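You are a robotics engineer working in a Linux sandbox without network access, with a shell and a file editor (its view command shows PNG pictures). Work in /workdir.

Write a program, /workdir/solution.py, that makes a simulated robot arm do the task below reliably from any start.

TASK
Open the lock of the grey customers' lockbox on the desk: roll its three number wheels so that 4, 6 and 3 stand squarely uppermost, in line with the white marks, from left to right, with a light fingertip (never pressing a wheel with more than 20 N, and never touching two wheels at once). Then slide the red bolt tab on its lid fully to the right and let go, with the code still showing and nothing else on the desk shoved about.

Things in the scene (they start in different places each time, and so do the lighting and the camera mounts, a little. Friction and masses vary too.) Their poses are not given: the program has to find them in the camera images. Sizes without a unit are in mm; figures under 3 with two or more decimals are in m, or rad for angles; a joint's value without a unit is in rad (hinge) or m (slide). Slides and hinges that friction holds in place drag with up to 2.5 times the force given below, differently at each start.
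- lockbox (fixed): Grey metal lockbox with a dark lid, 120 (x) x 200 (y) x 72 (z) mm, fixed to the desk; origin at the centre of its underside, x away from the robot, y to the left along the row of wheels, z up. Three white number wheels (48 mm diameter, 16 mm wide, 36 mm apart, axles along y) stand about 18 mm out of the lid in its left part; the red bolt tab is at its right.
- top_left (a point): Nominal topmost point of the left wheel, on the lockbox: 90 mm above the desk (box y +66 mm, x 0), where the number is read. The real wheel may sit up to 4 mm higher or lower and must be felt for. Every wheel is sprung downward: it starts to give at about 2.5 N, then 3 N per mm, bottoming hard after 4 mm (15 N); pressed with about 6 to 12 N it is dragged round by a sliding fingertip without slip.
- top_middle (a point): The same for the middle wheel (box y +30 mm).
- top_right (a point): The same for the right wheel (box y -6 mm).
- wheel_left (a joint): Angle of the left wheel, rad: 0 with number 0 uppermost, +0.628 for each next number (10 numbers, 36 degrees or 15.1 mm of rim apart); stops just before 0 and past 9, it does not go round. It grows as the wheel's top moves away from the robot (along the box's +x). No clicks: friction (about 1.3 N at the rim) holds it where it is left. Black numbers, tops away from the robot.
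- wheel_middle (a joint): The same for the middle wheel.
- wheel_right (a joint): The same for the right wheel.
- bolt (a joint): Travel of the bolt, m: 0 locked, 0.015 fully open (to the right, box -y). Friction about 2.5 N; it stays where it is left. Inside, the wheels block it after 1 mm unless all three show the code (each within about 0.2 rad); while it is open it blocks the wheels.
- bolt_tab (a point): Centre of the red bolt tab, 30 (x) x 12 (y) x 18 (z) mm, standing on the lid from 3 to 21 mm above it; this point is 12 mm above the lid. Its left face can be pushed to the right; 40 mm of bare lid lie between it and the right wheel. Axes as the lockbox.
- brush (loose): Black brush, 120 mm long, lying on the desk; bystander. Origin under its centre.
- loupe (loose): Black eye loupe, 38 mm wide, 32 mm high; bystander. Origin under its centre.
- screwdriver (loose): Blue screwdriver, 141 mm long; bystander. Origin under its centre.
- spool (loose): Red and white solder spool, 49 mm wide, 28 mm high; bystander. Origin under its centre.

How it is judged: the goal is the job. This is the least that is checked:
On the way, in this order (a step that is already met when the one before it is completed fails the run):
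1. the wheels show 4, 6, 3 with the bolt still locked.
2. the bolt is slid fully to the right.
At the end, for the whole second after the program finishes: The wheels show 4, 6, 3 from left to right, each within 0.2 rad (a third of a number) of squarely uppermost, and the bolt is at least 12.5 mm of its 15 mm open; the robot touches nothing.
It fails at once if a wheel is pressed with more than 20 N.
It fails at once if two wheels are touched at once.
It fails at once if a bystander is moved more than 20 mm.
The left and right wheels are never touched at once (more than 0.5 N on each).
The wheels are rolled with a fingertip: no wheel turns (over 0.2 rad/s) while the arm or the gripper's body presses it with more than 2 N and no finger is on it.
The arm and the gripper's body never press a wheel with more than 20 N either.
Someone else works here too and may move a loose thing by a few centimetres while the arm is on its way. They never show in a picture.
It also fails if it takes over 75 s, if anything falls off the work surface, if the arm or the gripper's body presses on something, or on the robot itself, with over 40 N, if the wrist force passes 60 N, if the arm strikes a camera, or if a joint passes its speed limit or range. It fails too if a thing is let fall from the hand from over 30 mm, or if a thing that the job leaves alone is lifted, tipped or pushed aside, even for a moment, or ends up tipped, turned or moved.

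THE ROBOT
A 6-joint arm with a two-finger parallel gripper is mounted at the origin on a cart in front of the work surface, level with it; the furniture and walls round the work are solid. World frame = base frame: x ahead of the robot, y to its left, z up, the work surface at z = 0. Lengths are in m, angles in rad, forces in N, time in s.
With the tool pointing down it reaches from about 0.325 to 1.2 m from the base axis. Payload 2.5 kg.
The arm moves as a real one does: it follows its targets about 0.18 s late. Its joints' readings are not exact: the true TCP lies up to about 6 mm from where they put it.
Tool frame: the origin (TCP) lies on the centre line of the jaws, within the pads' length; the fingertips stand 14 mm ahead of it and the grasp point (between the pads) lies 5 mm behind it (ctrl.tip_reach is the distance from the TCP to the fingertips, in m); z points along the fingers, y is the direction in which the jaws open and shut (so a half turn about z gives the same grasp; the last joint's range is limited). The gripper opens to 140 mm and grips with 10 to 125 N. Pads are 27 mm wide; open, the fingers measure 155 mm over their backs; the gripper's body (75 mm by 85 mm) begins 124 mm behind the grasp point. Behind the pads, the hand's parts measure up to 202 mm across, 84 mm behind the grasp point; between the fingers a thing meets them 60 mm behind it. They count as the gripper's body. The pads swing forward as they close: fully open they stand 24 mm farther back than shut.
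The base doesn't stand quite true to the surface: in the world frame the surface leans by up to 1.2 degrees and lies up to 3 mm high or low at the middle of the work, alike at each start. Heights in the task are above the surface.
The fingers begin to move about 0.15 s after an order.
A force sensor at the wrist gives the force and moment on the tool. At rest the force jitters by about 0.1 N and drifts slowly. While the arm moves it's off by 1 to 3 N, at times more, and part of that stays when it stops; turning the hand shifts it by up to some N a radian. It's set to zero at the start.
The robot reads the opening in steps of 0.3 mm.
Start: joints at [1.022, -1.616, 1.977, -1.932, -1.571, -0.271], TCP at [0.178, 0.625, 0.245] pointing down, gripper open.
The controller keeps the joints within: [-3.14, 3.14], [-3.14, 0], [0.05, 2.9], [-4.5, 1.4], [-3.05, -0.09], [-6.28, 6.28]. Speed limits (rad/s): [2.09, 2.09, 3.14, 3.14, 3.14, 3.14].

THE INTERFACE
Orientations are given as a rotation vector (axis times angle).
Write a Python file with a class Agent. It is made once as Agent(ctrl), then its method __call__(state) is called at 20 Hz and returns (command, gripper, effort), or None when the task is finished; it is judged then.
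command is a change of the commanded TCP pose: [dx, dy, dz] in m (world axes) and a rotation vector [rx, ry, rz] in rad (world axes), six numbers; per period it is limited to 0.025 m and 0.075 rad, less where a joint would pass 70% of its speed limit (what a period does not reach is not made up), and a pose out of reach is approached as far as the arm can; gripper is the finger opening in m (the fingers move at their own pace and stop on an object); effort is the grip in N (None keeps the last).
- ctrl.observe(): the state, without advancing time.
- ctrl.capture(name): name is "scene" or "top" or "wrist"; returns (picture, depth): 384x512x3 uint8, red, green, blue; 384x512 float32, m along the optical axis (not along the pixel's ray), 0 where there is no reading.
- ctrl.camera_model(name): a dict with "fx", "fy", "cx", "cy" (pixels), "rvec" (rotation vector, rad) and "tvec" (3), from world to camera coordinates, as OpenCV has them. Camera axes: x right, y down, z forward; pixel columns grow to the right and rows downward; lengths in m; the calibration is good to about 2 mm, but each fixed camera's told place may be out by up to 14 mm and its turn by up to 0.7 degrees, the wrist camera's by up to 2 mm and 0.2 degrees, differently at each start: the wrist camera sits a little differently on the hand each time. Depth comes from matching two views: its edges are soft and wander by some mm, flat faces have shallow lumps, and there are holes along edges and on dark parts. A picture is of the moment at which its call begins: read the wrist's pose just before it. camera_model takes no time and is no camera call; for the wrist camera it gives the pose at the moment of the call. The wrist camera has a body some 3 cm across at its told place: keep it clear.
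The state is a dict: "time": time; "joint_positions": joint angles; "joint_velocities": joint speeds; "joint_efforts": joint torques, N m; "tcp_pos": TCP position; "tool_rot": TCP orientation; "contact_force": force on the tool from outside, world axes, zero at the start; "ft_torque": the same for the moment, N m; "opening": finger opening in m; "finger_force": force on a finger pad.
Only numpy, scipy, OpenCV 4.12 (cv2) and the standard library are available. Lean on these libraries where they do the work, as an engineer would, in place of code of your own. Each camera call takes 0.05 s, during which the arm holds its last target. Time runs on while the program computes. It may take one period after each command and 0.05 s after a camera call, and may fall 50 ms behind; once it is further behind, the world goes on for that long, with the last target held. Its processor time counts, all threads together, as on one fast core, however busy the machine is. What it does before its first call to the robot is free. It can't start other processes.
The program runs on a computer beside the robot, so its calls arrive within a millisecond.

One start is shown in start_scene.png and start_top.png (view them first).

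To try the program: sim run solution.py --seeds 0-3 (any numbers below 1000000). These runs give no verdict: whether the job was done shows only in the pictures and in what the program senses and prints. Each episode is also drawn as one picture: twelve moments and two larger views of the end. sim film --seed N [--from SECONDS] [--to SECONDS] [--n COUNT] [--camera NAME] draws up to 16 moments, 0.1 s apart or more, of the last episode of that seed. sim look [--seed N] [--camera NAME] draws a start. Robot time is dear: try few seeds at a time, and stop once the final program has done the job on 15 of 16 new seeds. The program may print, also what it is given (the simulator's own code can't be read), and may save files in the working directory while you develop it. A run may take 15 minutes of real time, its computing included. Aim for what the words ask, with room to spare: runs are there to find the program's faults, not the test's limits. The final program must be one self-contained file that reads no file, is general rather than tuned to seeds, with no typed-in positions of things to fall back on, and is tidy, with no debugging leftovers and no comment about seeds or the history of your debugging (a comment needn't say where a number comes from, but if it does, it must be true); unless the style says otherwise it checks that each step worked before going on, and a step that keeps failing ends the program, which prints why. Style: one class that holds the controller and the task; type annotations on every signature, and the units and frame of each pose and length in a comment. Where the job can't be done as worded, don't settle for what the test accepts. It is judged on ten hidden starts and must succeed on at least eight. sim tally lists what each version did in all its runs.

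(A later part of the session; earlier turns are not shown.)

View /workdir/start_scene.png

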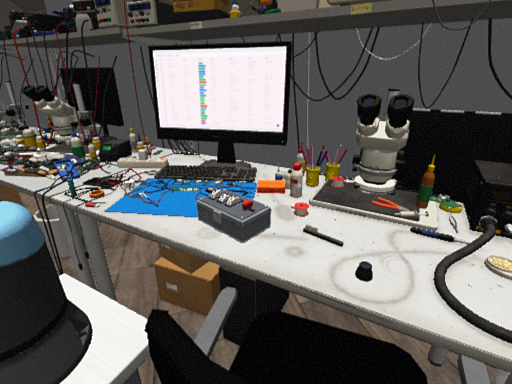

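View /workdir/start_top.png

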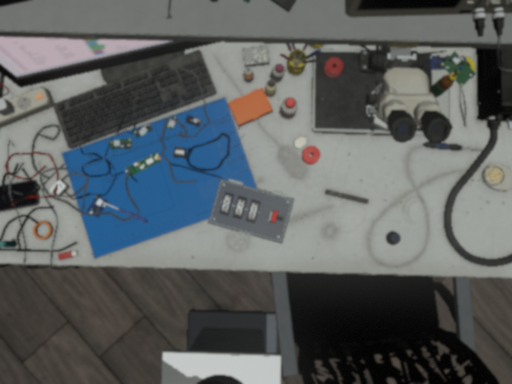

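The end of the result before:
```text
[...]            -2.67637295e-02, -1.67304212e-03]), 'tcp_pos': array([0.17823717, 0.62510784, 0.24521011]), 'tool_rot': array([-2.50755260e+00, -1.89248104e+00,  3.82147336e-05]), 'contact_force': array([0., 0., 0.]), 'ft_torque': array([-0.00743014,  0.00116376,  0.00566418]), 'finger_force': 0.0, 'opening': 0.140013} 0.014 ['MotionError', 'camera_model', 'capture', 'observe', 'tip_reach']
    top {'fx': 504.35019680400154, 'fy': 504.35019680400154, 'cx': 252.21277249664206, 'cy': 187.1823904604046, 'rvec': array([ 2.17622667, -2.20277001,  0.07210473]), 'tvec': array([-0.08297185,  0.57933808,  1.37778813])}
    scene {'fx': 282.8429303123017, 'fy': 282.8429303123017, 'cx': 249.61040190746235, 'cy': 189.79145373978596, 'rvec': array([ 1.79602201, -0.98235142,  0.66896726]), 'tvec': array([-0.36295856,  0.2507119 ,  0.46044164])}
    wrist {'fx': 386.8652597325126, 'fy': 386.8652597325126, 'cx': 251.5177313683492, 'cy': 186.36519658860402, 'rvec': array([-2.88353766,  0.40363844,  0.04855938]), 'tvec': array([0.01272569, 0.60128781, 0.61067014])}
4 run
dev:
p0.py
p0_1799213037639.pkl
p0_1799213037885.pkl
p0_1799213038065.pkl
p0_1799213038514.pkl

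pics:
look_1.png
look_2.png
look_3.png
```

```bash
cd /workdir && cat > dev/a0.py <<'E'
import numpy as np, pickle, glob, cv2
from scipy.spatial.transform import Rotation as R
np.set_printoptions(precision=4,suppress=True)
ims=[]
for f in sorted(glob.glob('dev/p0_*.pkl')):
    d=pickle.load(open(f,'rb'))
    st=d['st']; Rt=R.from_rotvec(st['tool_rot']).as_matrix()
    for n in ('top','scene','wrist'):
        m=d[n][0]; Rc=R.from_rotvec(m['rvec']).as_matrix(); C=-Rc.T@m['tvec']
        print(n,C)
    print(Rt,'\ncam in tool',Rt.T@(C-st['tcp_pos']),'\n',Rt.T@Rc.T)
    m,im,dp=d['top'];Rc=R.from_rotvec(m['rvec']).as_matrix(); C=-Rc.T@m['tvec']
    v,u=np.mgrid[:384,:512]
    P=np.dstack([(u-m['cx'])/m['fx']*dp,(v-m['cy'])/m['fy']*dp,dp])@Rc+C
    z=np.where(dp>0,P[...,2],-1)
    h=cv2.applyColorMap(np.clip((z+.02)/.16*255,0,255).astype('u1'),cv2.COLORMAP_JET); h[dp==0]=0
    ims.append(np.hstack([im[...,::-1],h]))
    print(P[215,250],P[20,250],P[60,50],P[100,400])
cv2.imwrite('dev/v.png',np.vstack(ims))
E
python3 dev/a0.py
```

View /workdir/dev/v.png

```text
top [ 0.4744 -0.0873  1.4192]
scene [-0.0981 -0.484   0.4171]
wrist [0.1875 0.701  0.4561]
[[ 0.2742  0.9617  0.    ]
 [ 0.9617 -0.2742 -0.0001]
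 [-0.0001  0.     -1.    ]] 
cam in tool [ 0.0756 -0.0119 -0.2109] 
 [[-0.0005 -0.9732 -0.2298]
 [ 1.     -0.0002 -0.0012]
 [ 0.0011 -0.2298  0.9732]]
[ 0.5101 -0.0729  0.0828] [ 0.8264 -0.0884  0.5906] [0.8848 0.3855 0.2618] [ 0.7565 -0.4257  0.2841]
top [ 0.4807 -0.0759  1.3813]
scene [-0.0713 -0.4694  0.411 ]
wrist [0.1875 0.701  0.4561]
[[ 0.2742  0.9617 -0.    ]
 [ 0.9617 -0.2742  0.    ]
 [ 0.     -0.     -1.    ]] 
cam in tool [ 0.0755 -0.0119 -0.2109] 
 [[-0.0005 -0.9732 -0.2299]
 [ 1.     -0.0002 -0.0011]
 [ 0.001  -0.2299  0.9732]]
[ 0.4831 -0.0704 -0.0069] [ 0.8002 -0.0786  0.574 ] [0.8598 0.3976 0.2006] [ 0.7299 -0.4075  0.2802]
top [ 0.4887 -0.0872  1.4122]
scene [-0.0858 -0.4705  0.4217]
wrist [0.1875 0.701  0.4561]
[[ 0.2742  0.9617 -0.    ]
 [ 0.9617 -0.2742  0.    ]
 [ 0.     -0.0001 -1.    ]] 
cam in tool [ 0.0755 -0.0119 -0.2109] 
 [[-0.0005 -0.9732 -0.2299]
 [ 1.     -0.0003 -0.0011]
 [ 0.001  -0.2299  0.9732]]
[ 0.5008 -0.0832  0.0879] [ 0.8239 -0.0886  0.5833] [0.871  0.3847 0.2413] [ 0.7521 -0.4229  0.2976]
top [ 0.4909 -0.0683  1.392 ]
scene [-0.0908 -0.4901  0.4163]
wrist [0.1875 0.701  0.4561]
[[ 0.2742  0.9617 -0.    ]
 [ 0.9617 -0.2742 -0.    ]
 [-0.     -0.     -1.    ]] 
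cam in tool [ 0.0756 -0.0119 -0.2109] 
 [[-0.0005 -0.9732 -0.2298]
 [ 1.     -0.0003 -0.0011]
 [ 0.001  -0.2298  0.9732]]
[ 0.5246 -0.0642  0.0743] [ 0.8332 -0.0666  0.5842] [0.883  0.401  0.2423] [ 0.771  -0.3961  0.3003]
```

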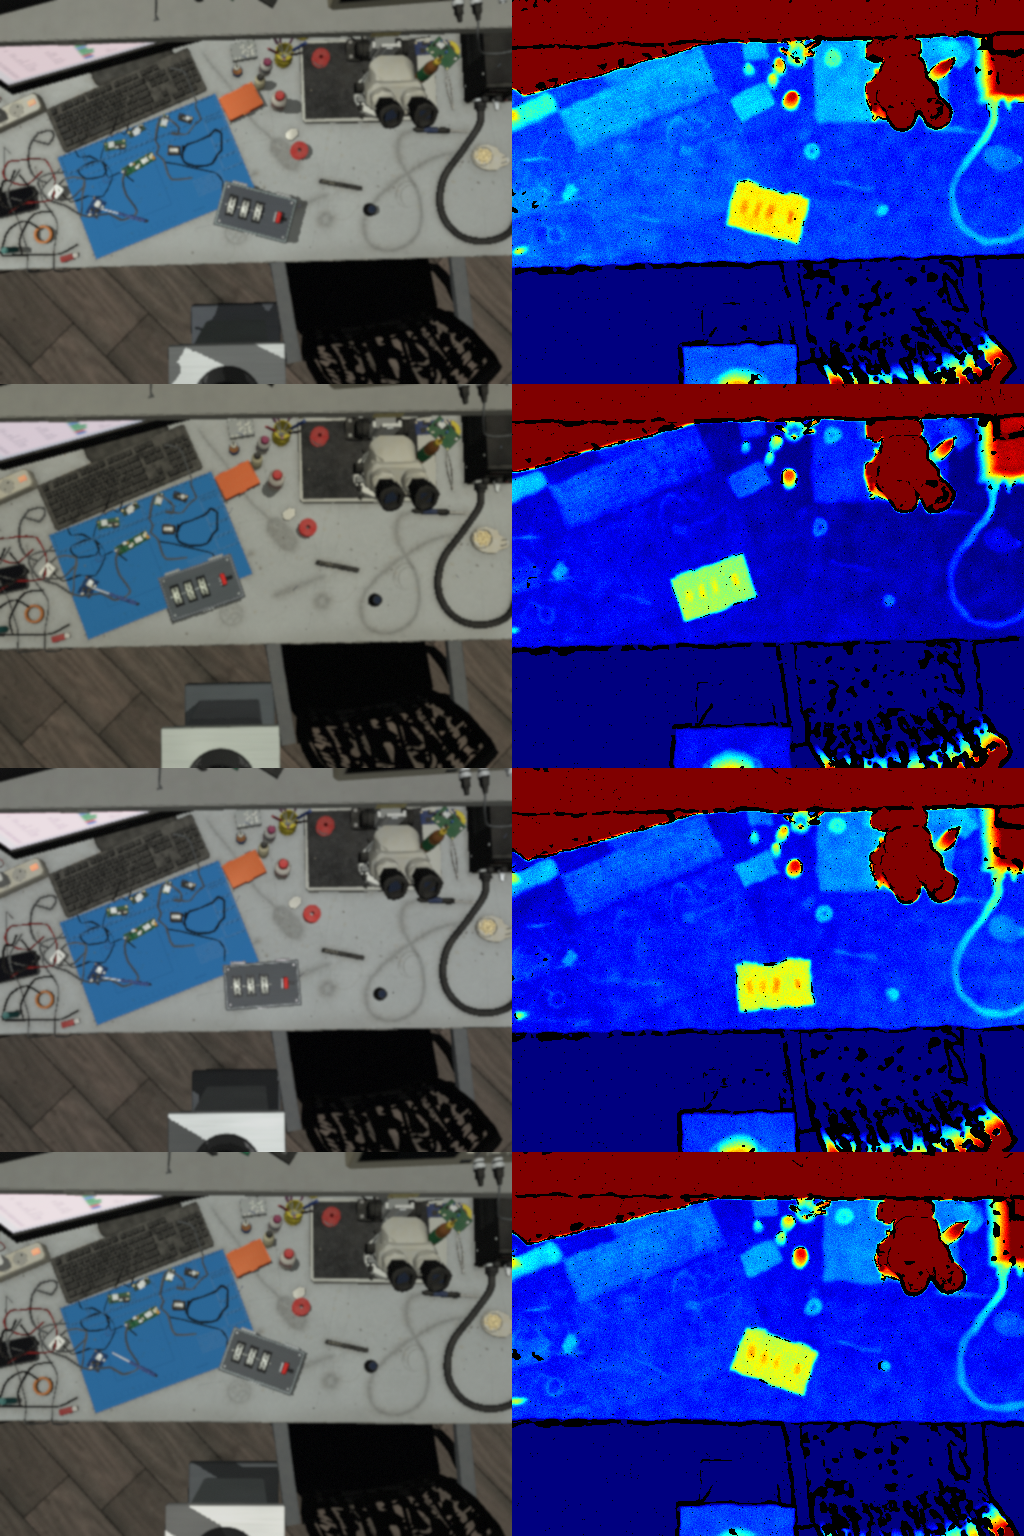

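```bash
cd /workdir && cat > dev/p1.py <<'E'
import numpy as np, pickle, time, cv2
from scipy.spatial.transform import Rotation as R
class Agent:
    def __init__(s, ctrl):
        s.c=ctrl; s.g=None; s.log=[]; s.shots=[]
    def __call__(s, st):
        s.st=st
        if s.g is None:
            s.p=st['tcp_pos'].copy(); s.r=R.from_rotvec(st['tool_rot']); s.g=s.run()
        s.log.append((st,s.p.copy()))
        c=next(s.g,None)
        if c is None:
            pickle.dump((s.shots,s.log),open('/workdir/dev/p1_%d.pkl'%(time.time()*1000),'wb')); return None
        return c,0.0,40.
    def step(s,p,r):
        c=np.r_[p-s.p,(r*s.r.inv()).as_rotvec()]; s.p=p; s.r=r; return c
    def move(s,p,r,T):
        p0,r0=s.p,s.r; dr=(r*r0.inv()).as_rotvec(); n=int(T*20)
        for i in range(1,n+1):
            t=i/n; a=t**3*(10-15*t+6*t*t)
            yield s.step(p0+a*(p-p0),R.from_rotvec(a*dr)*r0)
        for i in range(10): yield np.zeros(6)
    def shot(s,n='wrist'):
        st=s.c.observe(); m=s.c.camera_model(n); im,dp=s.c.capture(n); s.shots.append((st,m,im,dp)); return m,im,dp
    def run(s):
        m,im,dp=s.shot('top')
        Rc=R.from_rotvec(m['rvec']).as_matrix(); C=-Rc.T@m['tvec']
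        v,u=np.mgrid[:384,:512]
        P=np.dstack([(u-m['cx'])/m['fx']*dp,(v-m['cy'])/m['fy']*dp,dp])@Rc+C
        k=((dp>0)&(P[...,2]>.045)&(P[...,2]<.12)&(P[...,0]>.35)&(P[...,0]<.66)&(abs(P[...,1])<.35)).astype('u1')
        n,l,S,_=cv2.connectedComponentsWithStats(cv2.morphologyEx(k,cv2.MORPH_OPEN,np.ones((3,3))))
        q=P[l==1+S[1:,4].argmax()]
        c,(w,h),a=cv2.minAreaRect(q[:,:2].astype('f4'))
        yaw=(np.radians(a)+np.pi/4)%(np.pi/2)-np.pi/4
        print(c,w,h,np.degrees(yaw))
        B=R.from_rotvec([0,0,yaw]); r=B*R.from_rotvec([np.pi,0,0]); c=np.r_[c,0]
        yield from s.move(c+B.apply([-.06,0,.245]),r,3.0); s.shot()
        yield from s.move(c+B.apply([-.07,0.01,.14]),r,1.0); s.shot()
        yield from s.move(c+B.apply([-.03,0.03,.135]),r,.7); s.shot()
        yield from s.move(c+B.apply([0,0.03,.135]),r,.6); s.shot(); s.shot('scene')
E
sim run dev/p1.py --seeds 0-2
cat > dev/a1.py <<'E'
import numpy as np, pickle, glob, cv2
ims=[]
for f in sorted(glob.glob('dev/p1_*.pkl')):
    shots,log=pickle.load(open(f,'rb'))
    ims.append(np.hstack([s[2][...,::-1] for s in shots[1:5]]))
    print(log[-1][0]['tcp_pos']-log[-1][1], log[-1][0]['contact_force'], log[-1][0]['opening'])
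cv2.imwrite('dev/v.png',np.vstack(ims))
E
python3 dev/a1.py
```

View /workdir/dev/v.png

```text
seed 0: ran (8.9 s)
  peaks (forces smoothed over 0.04 s; joint_speed as a share of its limit): {'wrist_N': 0.83, 'joint_speed': 0.56}
  printed:
    (0.5448743104934692, -0.09729745984077454) 0.20643410086631775 0.13266319036483765 -20.5992431640625
seed 1: ran (8.9 s)
  peaks (forces smoothed over 0.04 s; joint_speed as a share of its limit): {'wrist_N': 0.85, 'joint_speed': 0.45}
  printed:
    (0.5156700611114502, 0.0582418218255043) 0.1240701675415039 0.20129923522472382 17.434473037719723
seed 2: ran (8.9 s)
  peaks (forces smoothed over 0.04 s; joint_speed as a share of its limit): {'wrist_N': 0.83, 'joint_speed': 0.57}
  printed:
    (0.5211953520774841, -0.08648039400577545) 0.20845696330070496 0.1321628987789154 -16.701133728027344
seed 0 drawn, picture: /workdir/pics/film_7_0.png
seed 1 drawn, picture: /workdir/pics/film_7_1.png
seed 2 drawn, picture: /workdir/pics/film_7_2.png
3 run
[-8.22630277e-06  2.80743430e-05  3.01561513e-05] [-3.01952651 -1.00940557  0.16673135] 0.0
[-4.11636222e-05  1.09650945e-05 -3.29115926e-06] [-5.47599284 -0.75904926  0.19235331] 0.0
[-3.60986221e-05  2.39024215e-05  3.86098707e-05] [  6.63634517 -10.5791693    0.01193828] 0.0
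```

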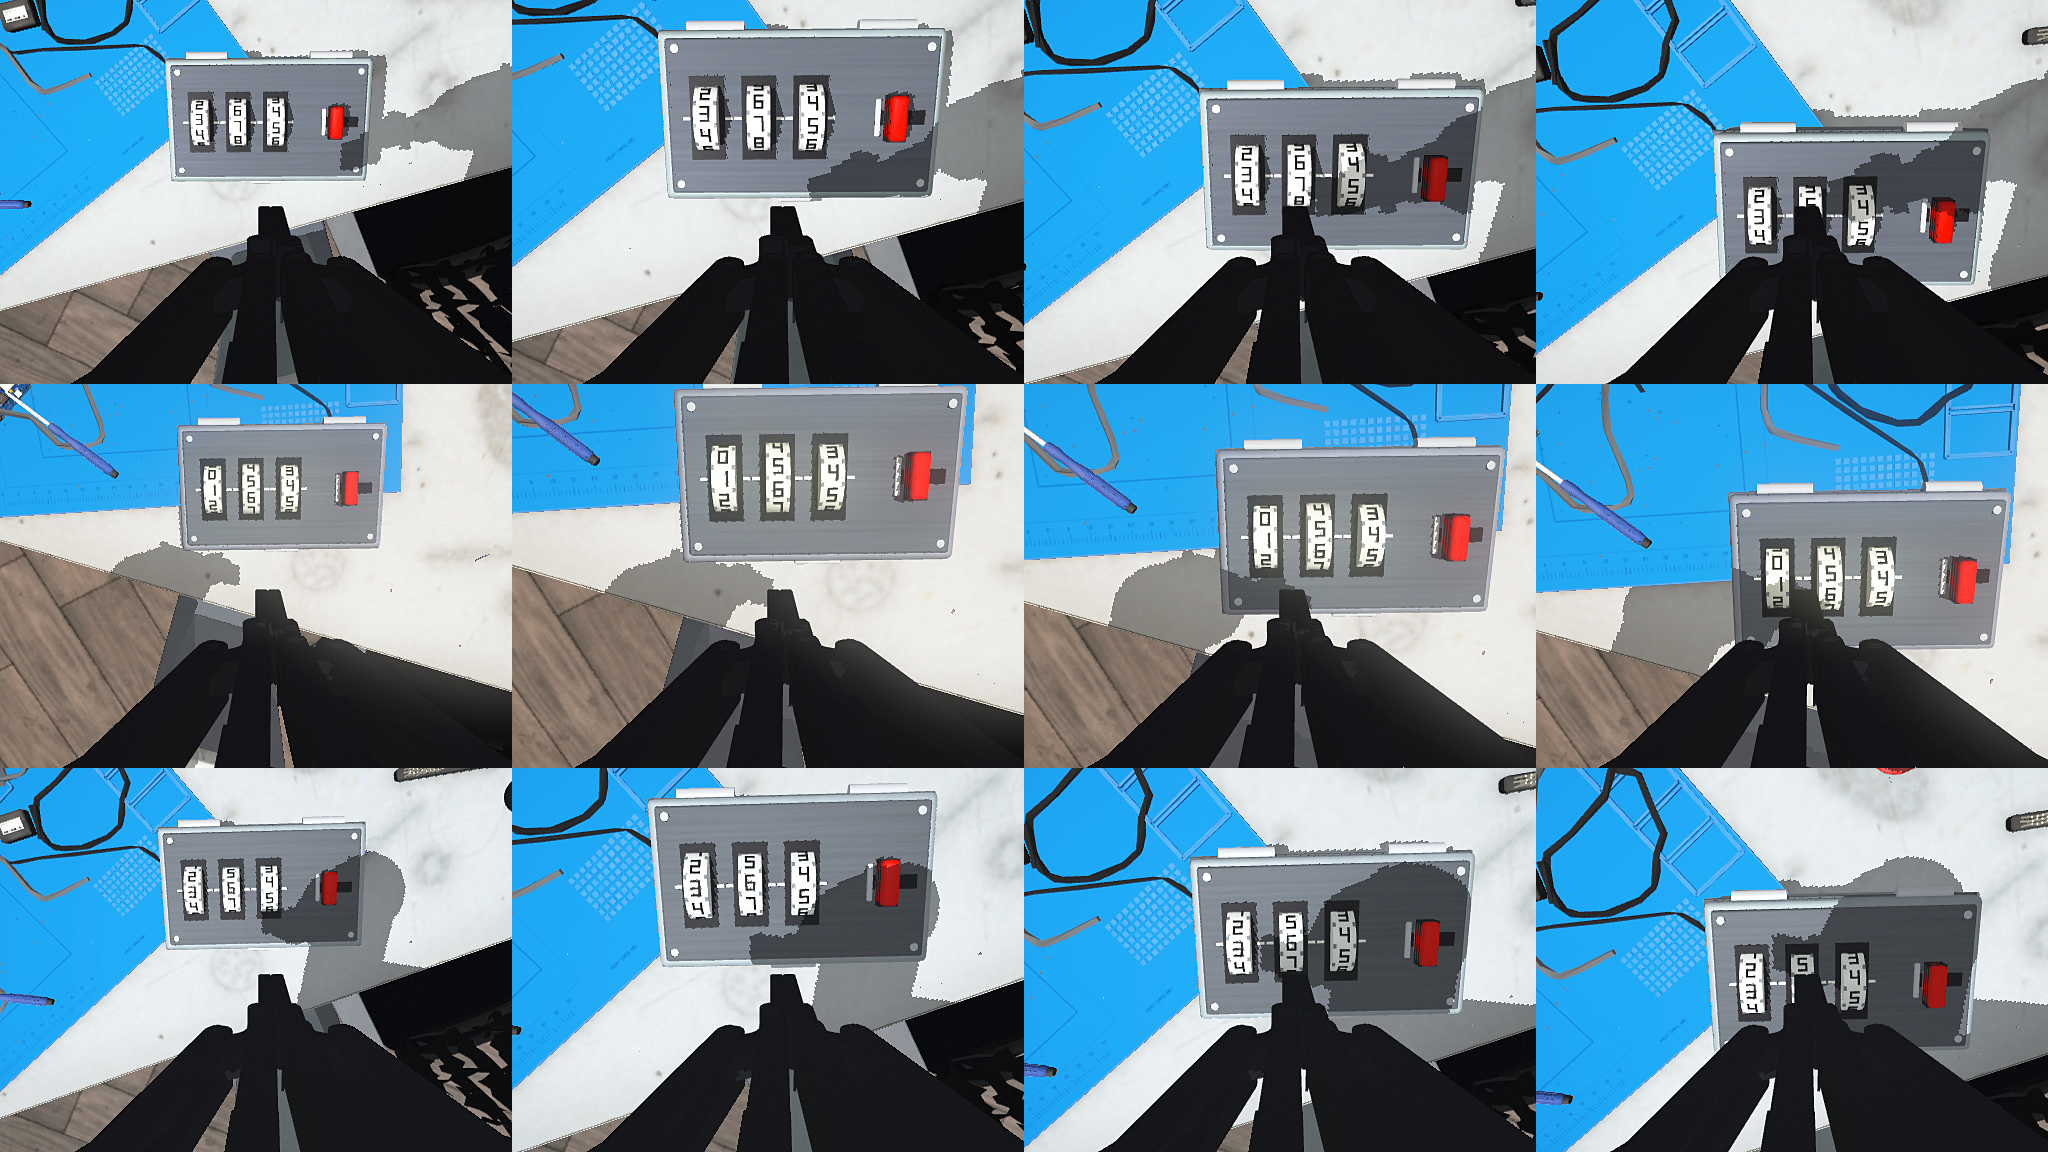

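```bash
cd /workdir && cat > dev/a2.py <<'E'
import numpy as np, pickle, glob, cv2
from scipy.spatial.transform import Rotation as R
np.set_printoptions(precision=4,suppress=True)
ims=[];z=[]
for f in sorted(glob.glob('dev/p1_*.pkl')):
    shots,log=pickle.load(open(f,'rb'))
    st,m,im,dp=shots[2]
    Rc=R.from_rotvec(m['rvec']).as_matrix(); C=-Rc.T@m['tvec']
    v,u=np.mgrid[:384,:512]
    P=np.dstack([(u-m['cx'])/m['fx']*dp,(v-m['cy'])/m['fy']*dp,dp])@Rc+C
    h=cv2.applyColorMap(np.clip((P[...,2]-.06)/.04*255,0,255).astype('u1'),cv2.COLORMAP_JET); h[dp==0]=0
    ims.append(np.hstack([cv2.resize(a[:230,120:470],None,fx=2.8,fy=2.8,interpolation=cv2.INTER_CUBIC) for a in (im[...,::-1],h)]))
    F=np.array([l[0]['contact_force'] for l in log]); print(F[::8])
cv2.imwrite('dev/v.png',np.vstack(ims))
E
python3 dev/a2.py
```

View /workdir/dev/v.png

View /workdir/pics/film_7_0.png

```text
[[ 0.      0.      0.    ]
 [ 0.104   0.298  -0.6151]
 [-0.2832  0.3456  0.1804]
 [-0.9093 -0.7444 -0.9273]
 [-1.4083 -0.6734 -0.2591]
 [-1.1984 -2.3701  0.1841]
 [-2.7878 -1.9332 -0.2067]
 [-3.0876 -1.1289 -0.1994]
 [-2.7349 -1.2687  0.1312]
 [-2.774  -1.068   0.2556]
 [-2.6107 -1.5181  0.6944]
 [-3.7532  0.0796  0.2861]
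 [-2.7726 -0.9818 -0.0848]
 [-3.1235 -0.9546  0.0722]
 [-2.0118 -1.3721  0.0302]
 [-2.8333 -0.6534  0.025 ]
 [-3.4873 -1.2999 -0.1368]
 [-1.8047 -1.1533  0.0311]
 [-3.1438 -0.9972  0.1869]]
[[ 0.      0.      0.    ]
 [-0.4925  0.6314  0.0213]
 [-1.1842  0.148  -0.3309]
 [-1.2572  0.085   0.1502]
 [-3.3574  1.2211 -0.5298]
 [-3.7941 -0.9149  0.419 ]
 [-4.5581 -2.4923  0.3787]
 [-4.5499 -1.3134  0.1676]
 [-4.9456 -0.4723 -0.1463]
 [-5.2486 -0.6674  0.0615]
 [-5.5665 -0.6343  0.4601]
 [-5.2261 -0.1815  0.0459]
 [-5.3173 -0.7082  0.243 ]
 [-5.6431 -1.3296  0.1644]
 [-4.874   0.682  -0.3591]
 [-5.3616 -0.6449  0.015 ]
 [-5.7708 -0.689  -0.1902]
 [-4.9358 -0.6828  0.024 ]
 [-5.2779 -0.9149  0.0309]]
[[  0.       0.       0.    ]
 [  0.0918   0.5434   0.2141]
 [  0.685   -0.5208   0.1552]
 [  2.1087  -0.2778   0.0335]
 [  5.4677  -2.0473   1.678 ]
 [  8.6177  -6.2481   0.3016]
 [  6.9174  -8.543   -0.4968]
 [  7.0538 -11.4613   0.3938]
 [  6.7664 -10.6253   0.0288]
 [  6.5242 -10.3865  -0.0311]
 [  6.9169 -11.0602   0.7975]
 [  6.7103 -10.3058  -1.1196]
 [  6.6654 -10.432   -0.1087]
 [  6.222  -10.2813   0.4327]
 [  7.1823 -10.9563   0.322 ]
 [  6.6972 -10.426   -0.1341]
 [  6.0632 -10.457   -0.1054]
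 [  6.9251 -10.3813   0.1843]
 [  6.5757 -10.4393   0.0921]]
```

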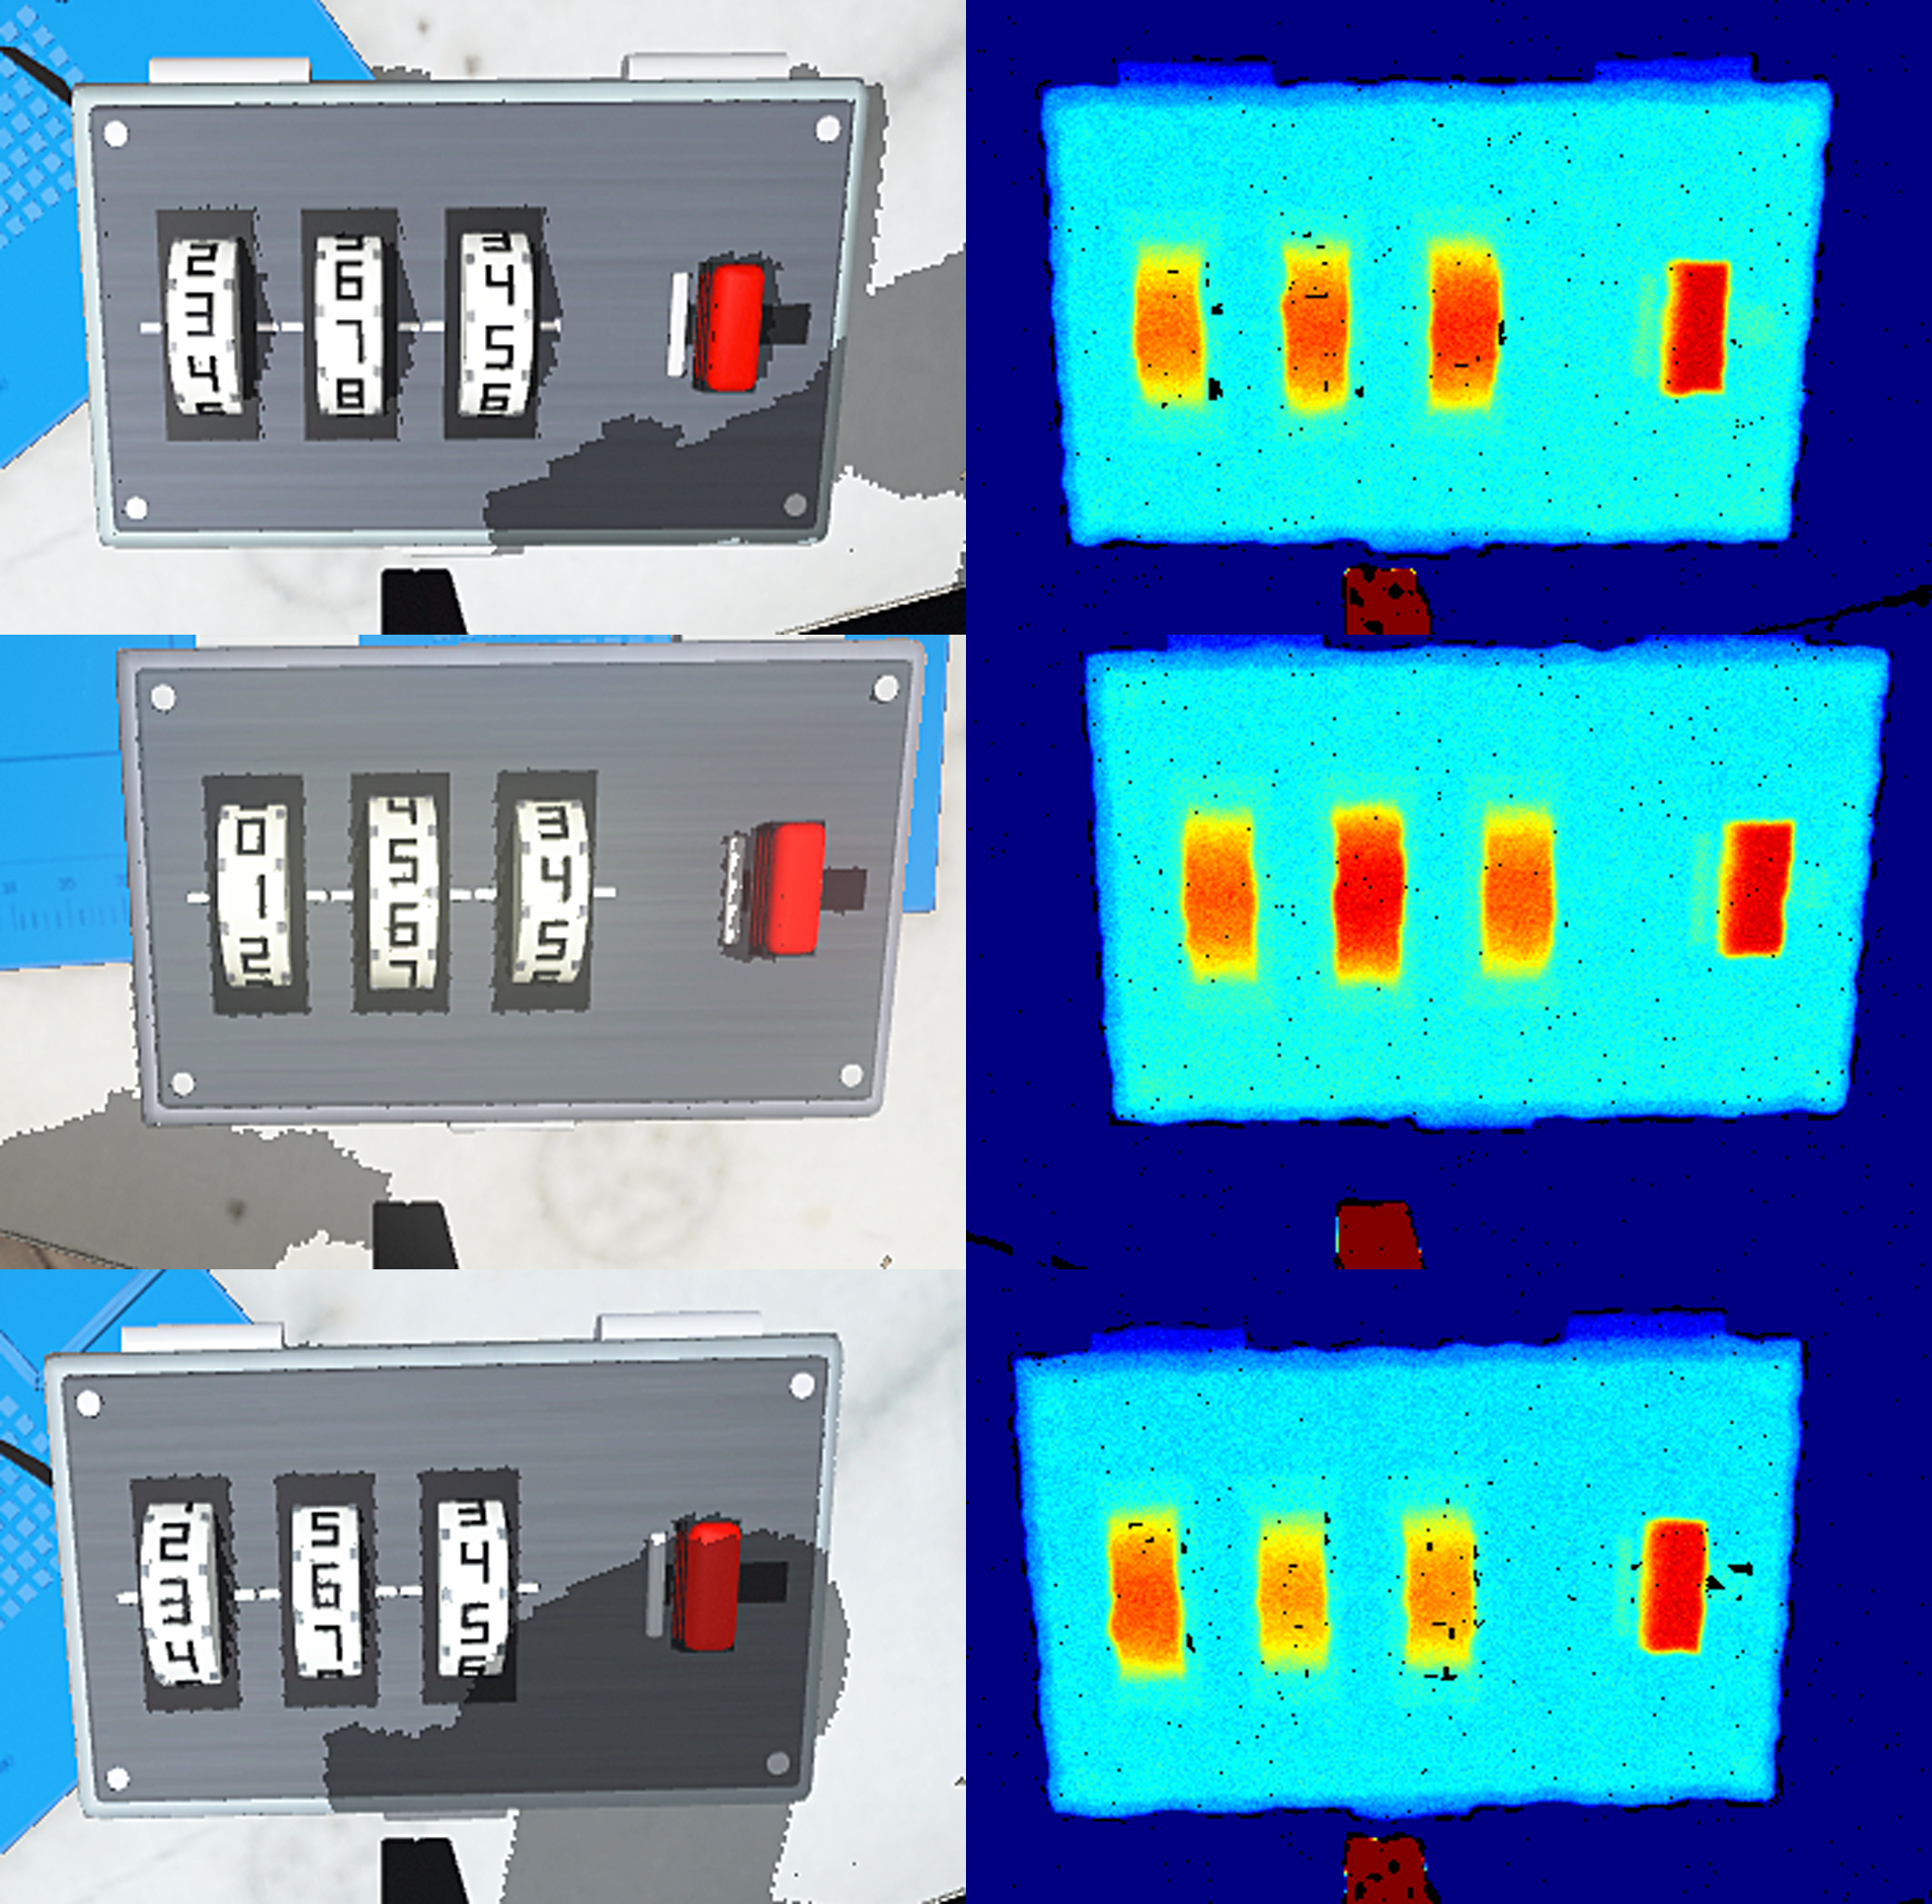

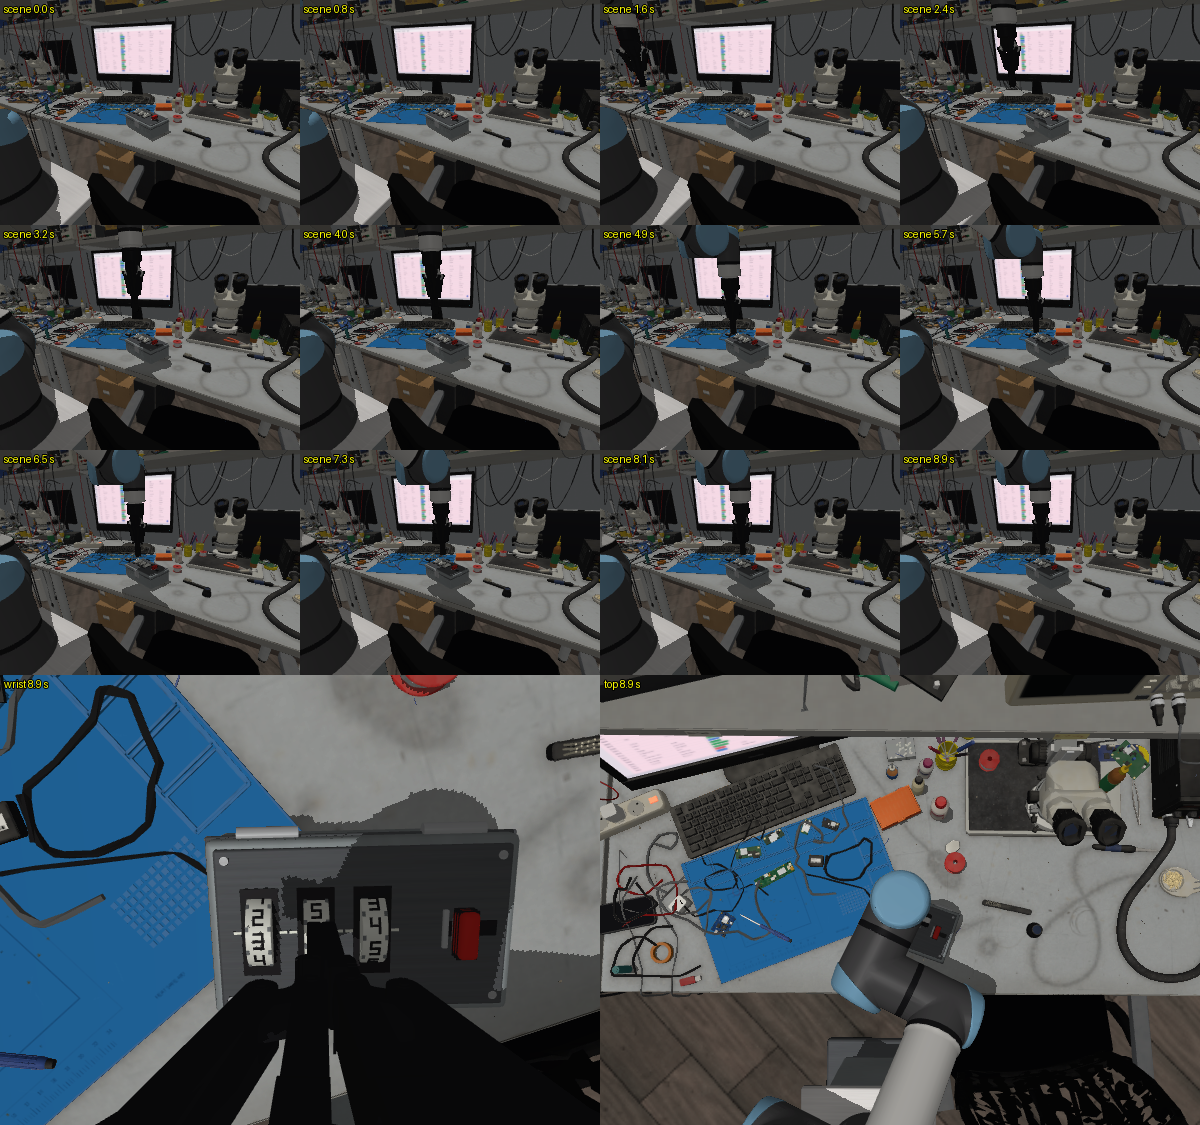

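```bash
cd /workdir && cat > dev/a3.py <<'E'
import numpy as np, pickle, glob, cv2
from scipy.spatial.transform import Rotation as R
np.set_printoptions(precision=4,suppress=True,linewidth=150)
ims=[];strips=[]
for f in sorted(glob.glob('dev/p1_*.pkl')):
  shots,log=pickle.load(open(f,'rb'))
  for si in (1,2,3):
    st,m,im,dp=shots[si]
    Rc=R.from_rotvec(m['rvec']).as_matrix(); C=-Rc.T@m['tvec']
    v,u=np.mgrid[:384,:512]
    P=np.dstack([(u-m['cx'])/m['fx']*dp,(v-m['cy'])/m['fy']*dp,dp])@Rc+C
    k=((dp>0)&(P[...,2]>.055)&(P[...,2]<.105)).astype('u1')
    n,l,S,_=cv2.connectedComponentsWithStats(k); q=P[l==1+S[1:,4].argmax()]
    z0=np.median(q[:,2]); pl=np.array([0,0,z0]); A=np.c_[q[:,:2],np.ones(len(q))]
    for t in (.004,.002,.0015):
        i=abs(A@pl-q[:,2])<t; pl=np.linalg.lstsq(A[i],q[i,2],rcond=None)[0]
    c,(w,h),a=cv2.minAreaRect(q[i][:,:2].astype('f4')); yaw=(np.radians(a)+np.pi/4)%(np.pi/2)-np.pi/4
    nz=np.r_[-pl[:2],1]; nz/=np.linalg.norm(nz)
    def frame(c,yaw):
        x=np.array([np.cos(yaw),np.sin(yaw),0]); x-=nz*(x@nz); x/=np.linalg.norm(x)
        return np.c_[x,np.cross(nz,x),nz], np.r_[c,np.r_[c,1]@pl]
    B,o=frame(c,yaw)
    def samp(Q,img):
        X=(Q@B.T+o-C)@Rc.T
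        return cv2.remap(img,(X[...,0]/X[...,2]*m['fx']+m['cx']).astype('f4'),(X[...,1]/X[...,2]*m['fy']+m['cy']).astype('f4'),cv2.INTER_CUBIC)
    X,Y=np.meshgrid(np.arange(.07,-.07,-.00025),np.arange(.11,-.11,-.00025),indexing='ij')
    G=np.dstack([X,Y,0*X+.0005]); g=samp(G,im).min(2).astype('f4')
    sc=[]
    for sx,sy in((1,1),(1,-1),(-1,-1),(-1,1)):
        w_=(abs(X-sx*.047)<.0055)&(abs(Y-sy*.087)<.0055)
        gg=g[w_]; kk=gg>(np.median(gg)+np.percentile(gg,95))/2
        sc.append([X[w_][kk].mean(),Y[w_][kk].mean()])
    sc=np.array(sc); d=(sc[0]-sc[1]+sc[3]-sc[2])/2; e=(sc[0]-sc[3]+sc[1]-sc[2])/2
    c=(B@np.r_[sc.mean(0),0]+o)[:2]; yaw+=np.arctan2(-d[0],d[1]); B,o=frame(c,yaw)
    print(si,'tilt',np.degrees(pl[:2]),'o',o,'yaw %.2f'%np.degrees(yaw),'screws',np.linalg.norm(d),np.linalg.norm(e),'rect',round(w,4),round(h,4))
    L=(P-o)@B; hs=[]
    for y in (.066,.03,-.006):
        kk=(dp>0)&(abs(L[...,0])<.012)&(abs(L[...,1]-y)<.004)&(L[...,2]<.03)
        hs.append(np.median(L[kk][:,2]+.024-np.sqrt(.024**2-L[kk][:,0]**2)))
        T,W=np.meshgrid(np.arange(1.1,-1.1,-.1/24),np.arange(.011,-.011,-.0001),indexing='ij')
        if si==2: strips.append(samp(np.dstack([.024*np.sin(T),y+W,hs[-1]-.024+.024*np.cos(T)]),im))
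    red=(im[...,0]>1.8*im[...,1].astype(int))&(im[...,0]>60)&(dp>0)&(L[...,2]>.018)
    print('   h',np.array(hs),'tab',np.percentile(L[red],[2,50,98],axis=0).T.ravel())
    if si==2: ims.append(samp(G,im))
cv2.imwrite('dev/v.png',np.vstack(ims)[...,::-1]); cv2.imwrite('dev/v2.png',np.hstack(strips)[...,::-1])
E
python3 dev/a3.py
```

View /workdir/dev/v.png

View /workdir/dev/v2.png

```text
1 tilt [-0.4717 -0.1041] o [ 0.5103 -0.0876  0.0756] yaw -16.56 screws 0.17396857056284631 0.09442021384781163 rect 0.1906 0.1115
   h [0.0151 0.0165 0.0179] tab [-0.0126  0.0003  0.0138 -0.0672 -0.0615 -0.0562  0.0182  0.0206  0.0227]
2 tilt [-0.386  -0.0936] o [ 0.5105 -0.0876  0.0753] yaw -16.39 screws 0.17393352808237483 0.09398619711352083 rect 0.1897 0.1115
   h [0.0152 0.0167 0.0179] tab [-0.0132 -0.0002  0.0138 -0.0663 -0.0608 -0.0563  0.0183  0.0206  0.0222]
3 tilt [-0.3858 -0.061 ] o [ 0.5101 -0.0871  0.0751] yaw -16.37 screws 0.17382479445996424 0.09493264244510784 rect 0.189 0.1139
   h [0.0154 0.0166 0.0179] tab [-0.0129  0.0013  0.0146 -0.0666 -0.0605 -0.0559  0.0182  0.0206  0.0223]
1 tilt [-0.4954  0.024 ] o [0.5271 0.0441 0.0756] yaw 18.13 screws 0.17408076348165827 0.09398966008116862 rect 0.1128 0.1919
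   h [0.0158 0.0201 0.0162] tab [-0.0127  0.      0.0132 -0.066  -0.061  -0.0566  0.0182  0.0204  0.0222]
2 tilt [-0.4926  0.0644] o [0.5271 0.044  0.0754] yaw 18.10 screws 0.1740504856966119 0.09402377754516371 rect 0.1111 0.191
   h [0.0157 0.0199 0.0161] tab [-0.0134  0.0004  0.0134 -0.066  -0.0604 -0.0557  0.0182  0.0206  0.0222]
3 tilt [-0.4839  0.0753] o [0.5271 0.0443 0.0753] yaw 18.12 screws 0.17403353217006773 0.09395914702209837 rect 0.113 0.1902
   h [0.016  0.0199 0.0161] tab [-0.0124  0.0012  0.0133 -0.0661 -0.0601 -0.0554  0.0183  0.0205  0.0219]
1 tilt [-0.4209  0.1494] o [ 0.5374 -0.0925  0.0745] yaw -19.25 screws 0.17447904237788786 0.09430293231766884 rect 0.1923 0.1122
   h [0.0172 0.014  0.0149] tab [-0.0129  0.0001  0.0136 -0.0668 -0.0619 -0.057   0.0183  0.0205  0.0223]
2 tilt [-0.3465  0.1786] o [ 0.5373 -0.093   0.0746] yaw -19.27 screws 0.17454480672355382 0.09426927145070536 rect 0.1904 0.1111
   h [0.0172 0.0141 0.0149] tab [-0.0137 -0.      0.0138 -0.0666 -0.0609 -0.0562  0.0183  0.0206  0.0223]
3 tilt [-0.3449  0.1765] o [ 0.5365 -0.0928  0.0744] yaw -19.69 screws 0.17514853081433865 0.09552592514323129 rect 0.1906 0.1127
   h [0.0172 0.0142 0.0149] tab [-0.0122  0.0021  0.0154 -0.0664 -0.0606 -0.0559  0.0182  0.0206  0.0224]
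```

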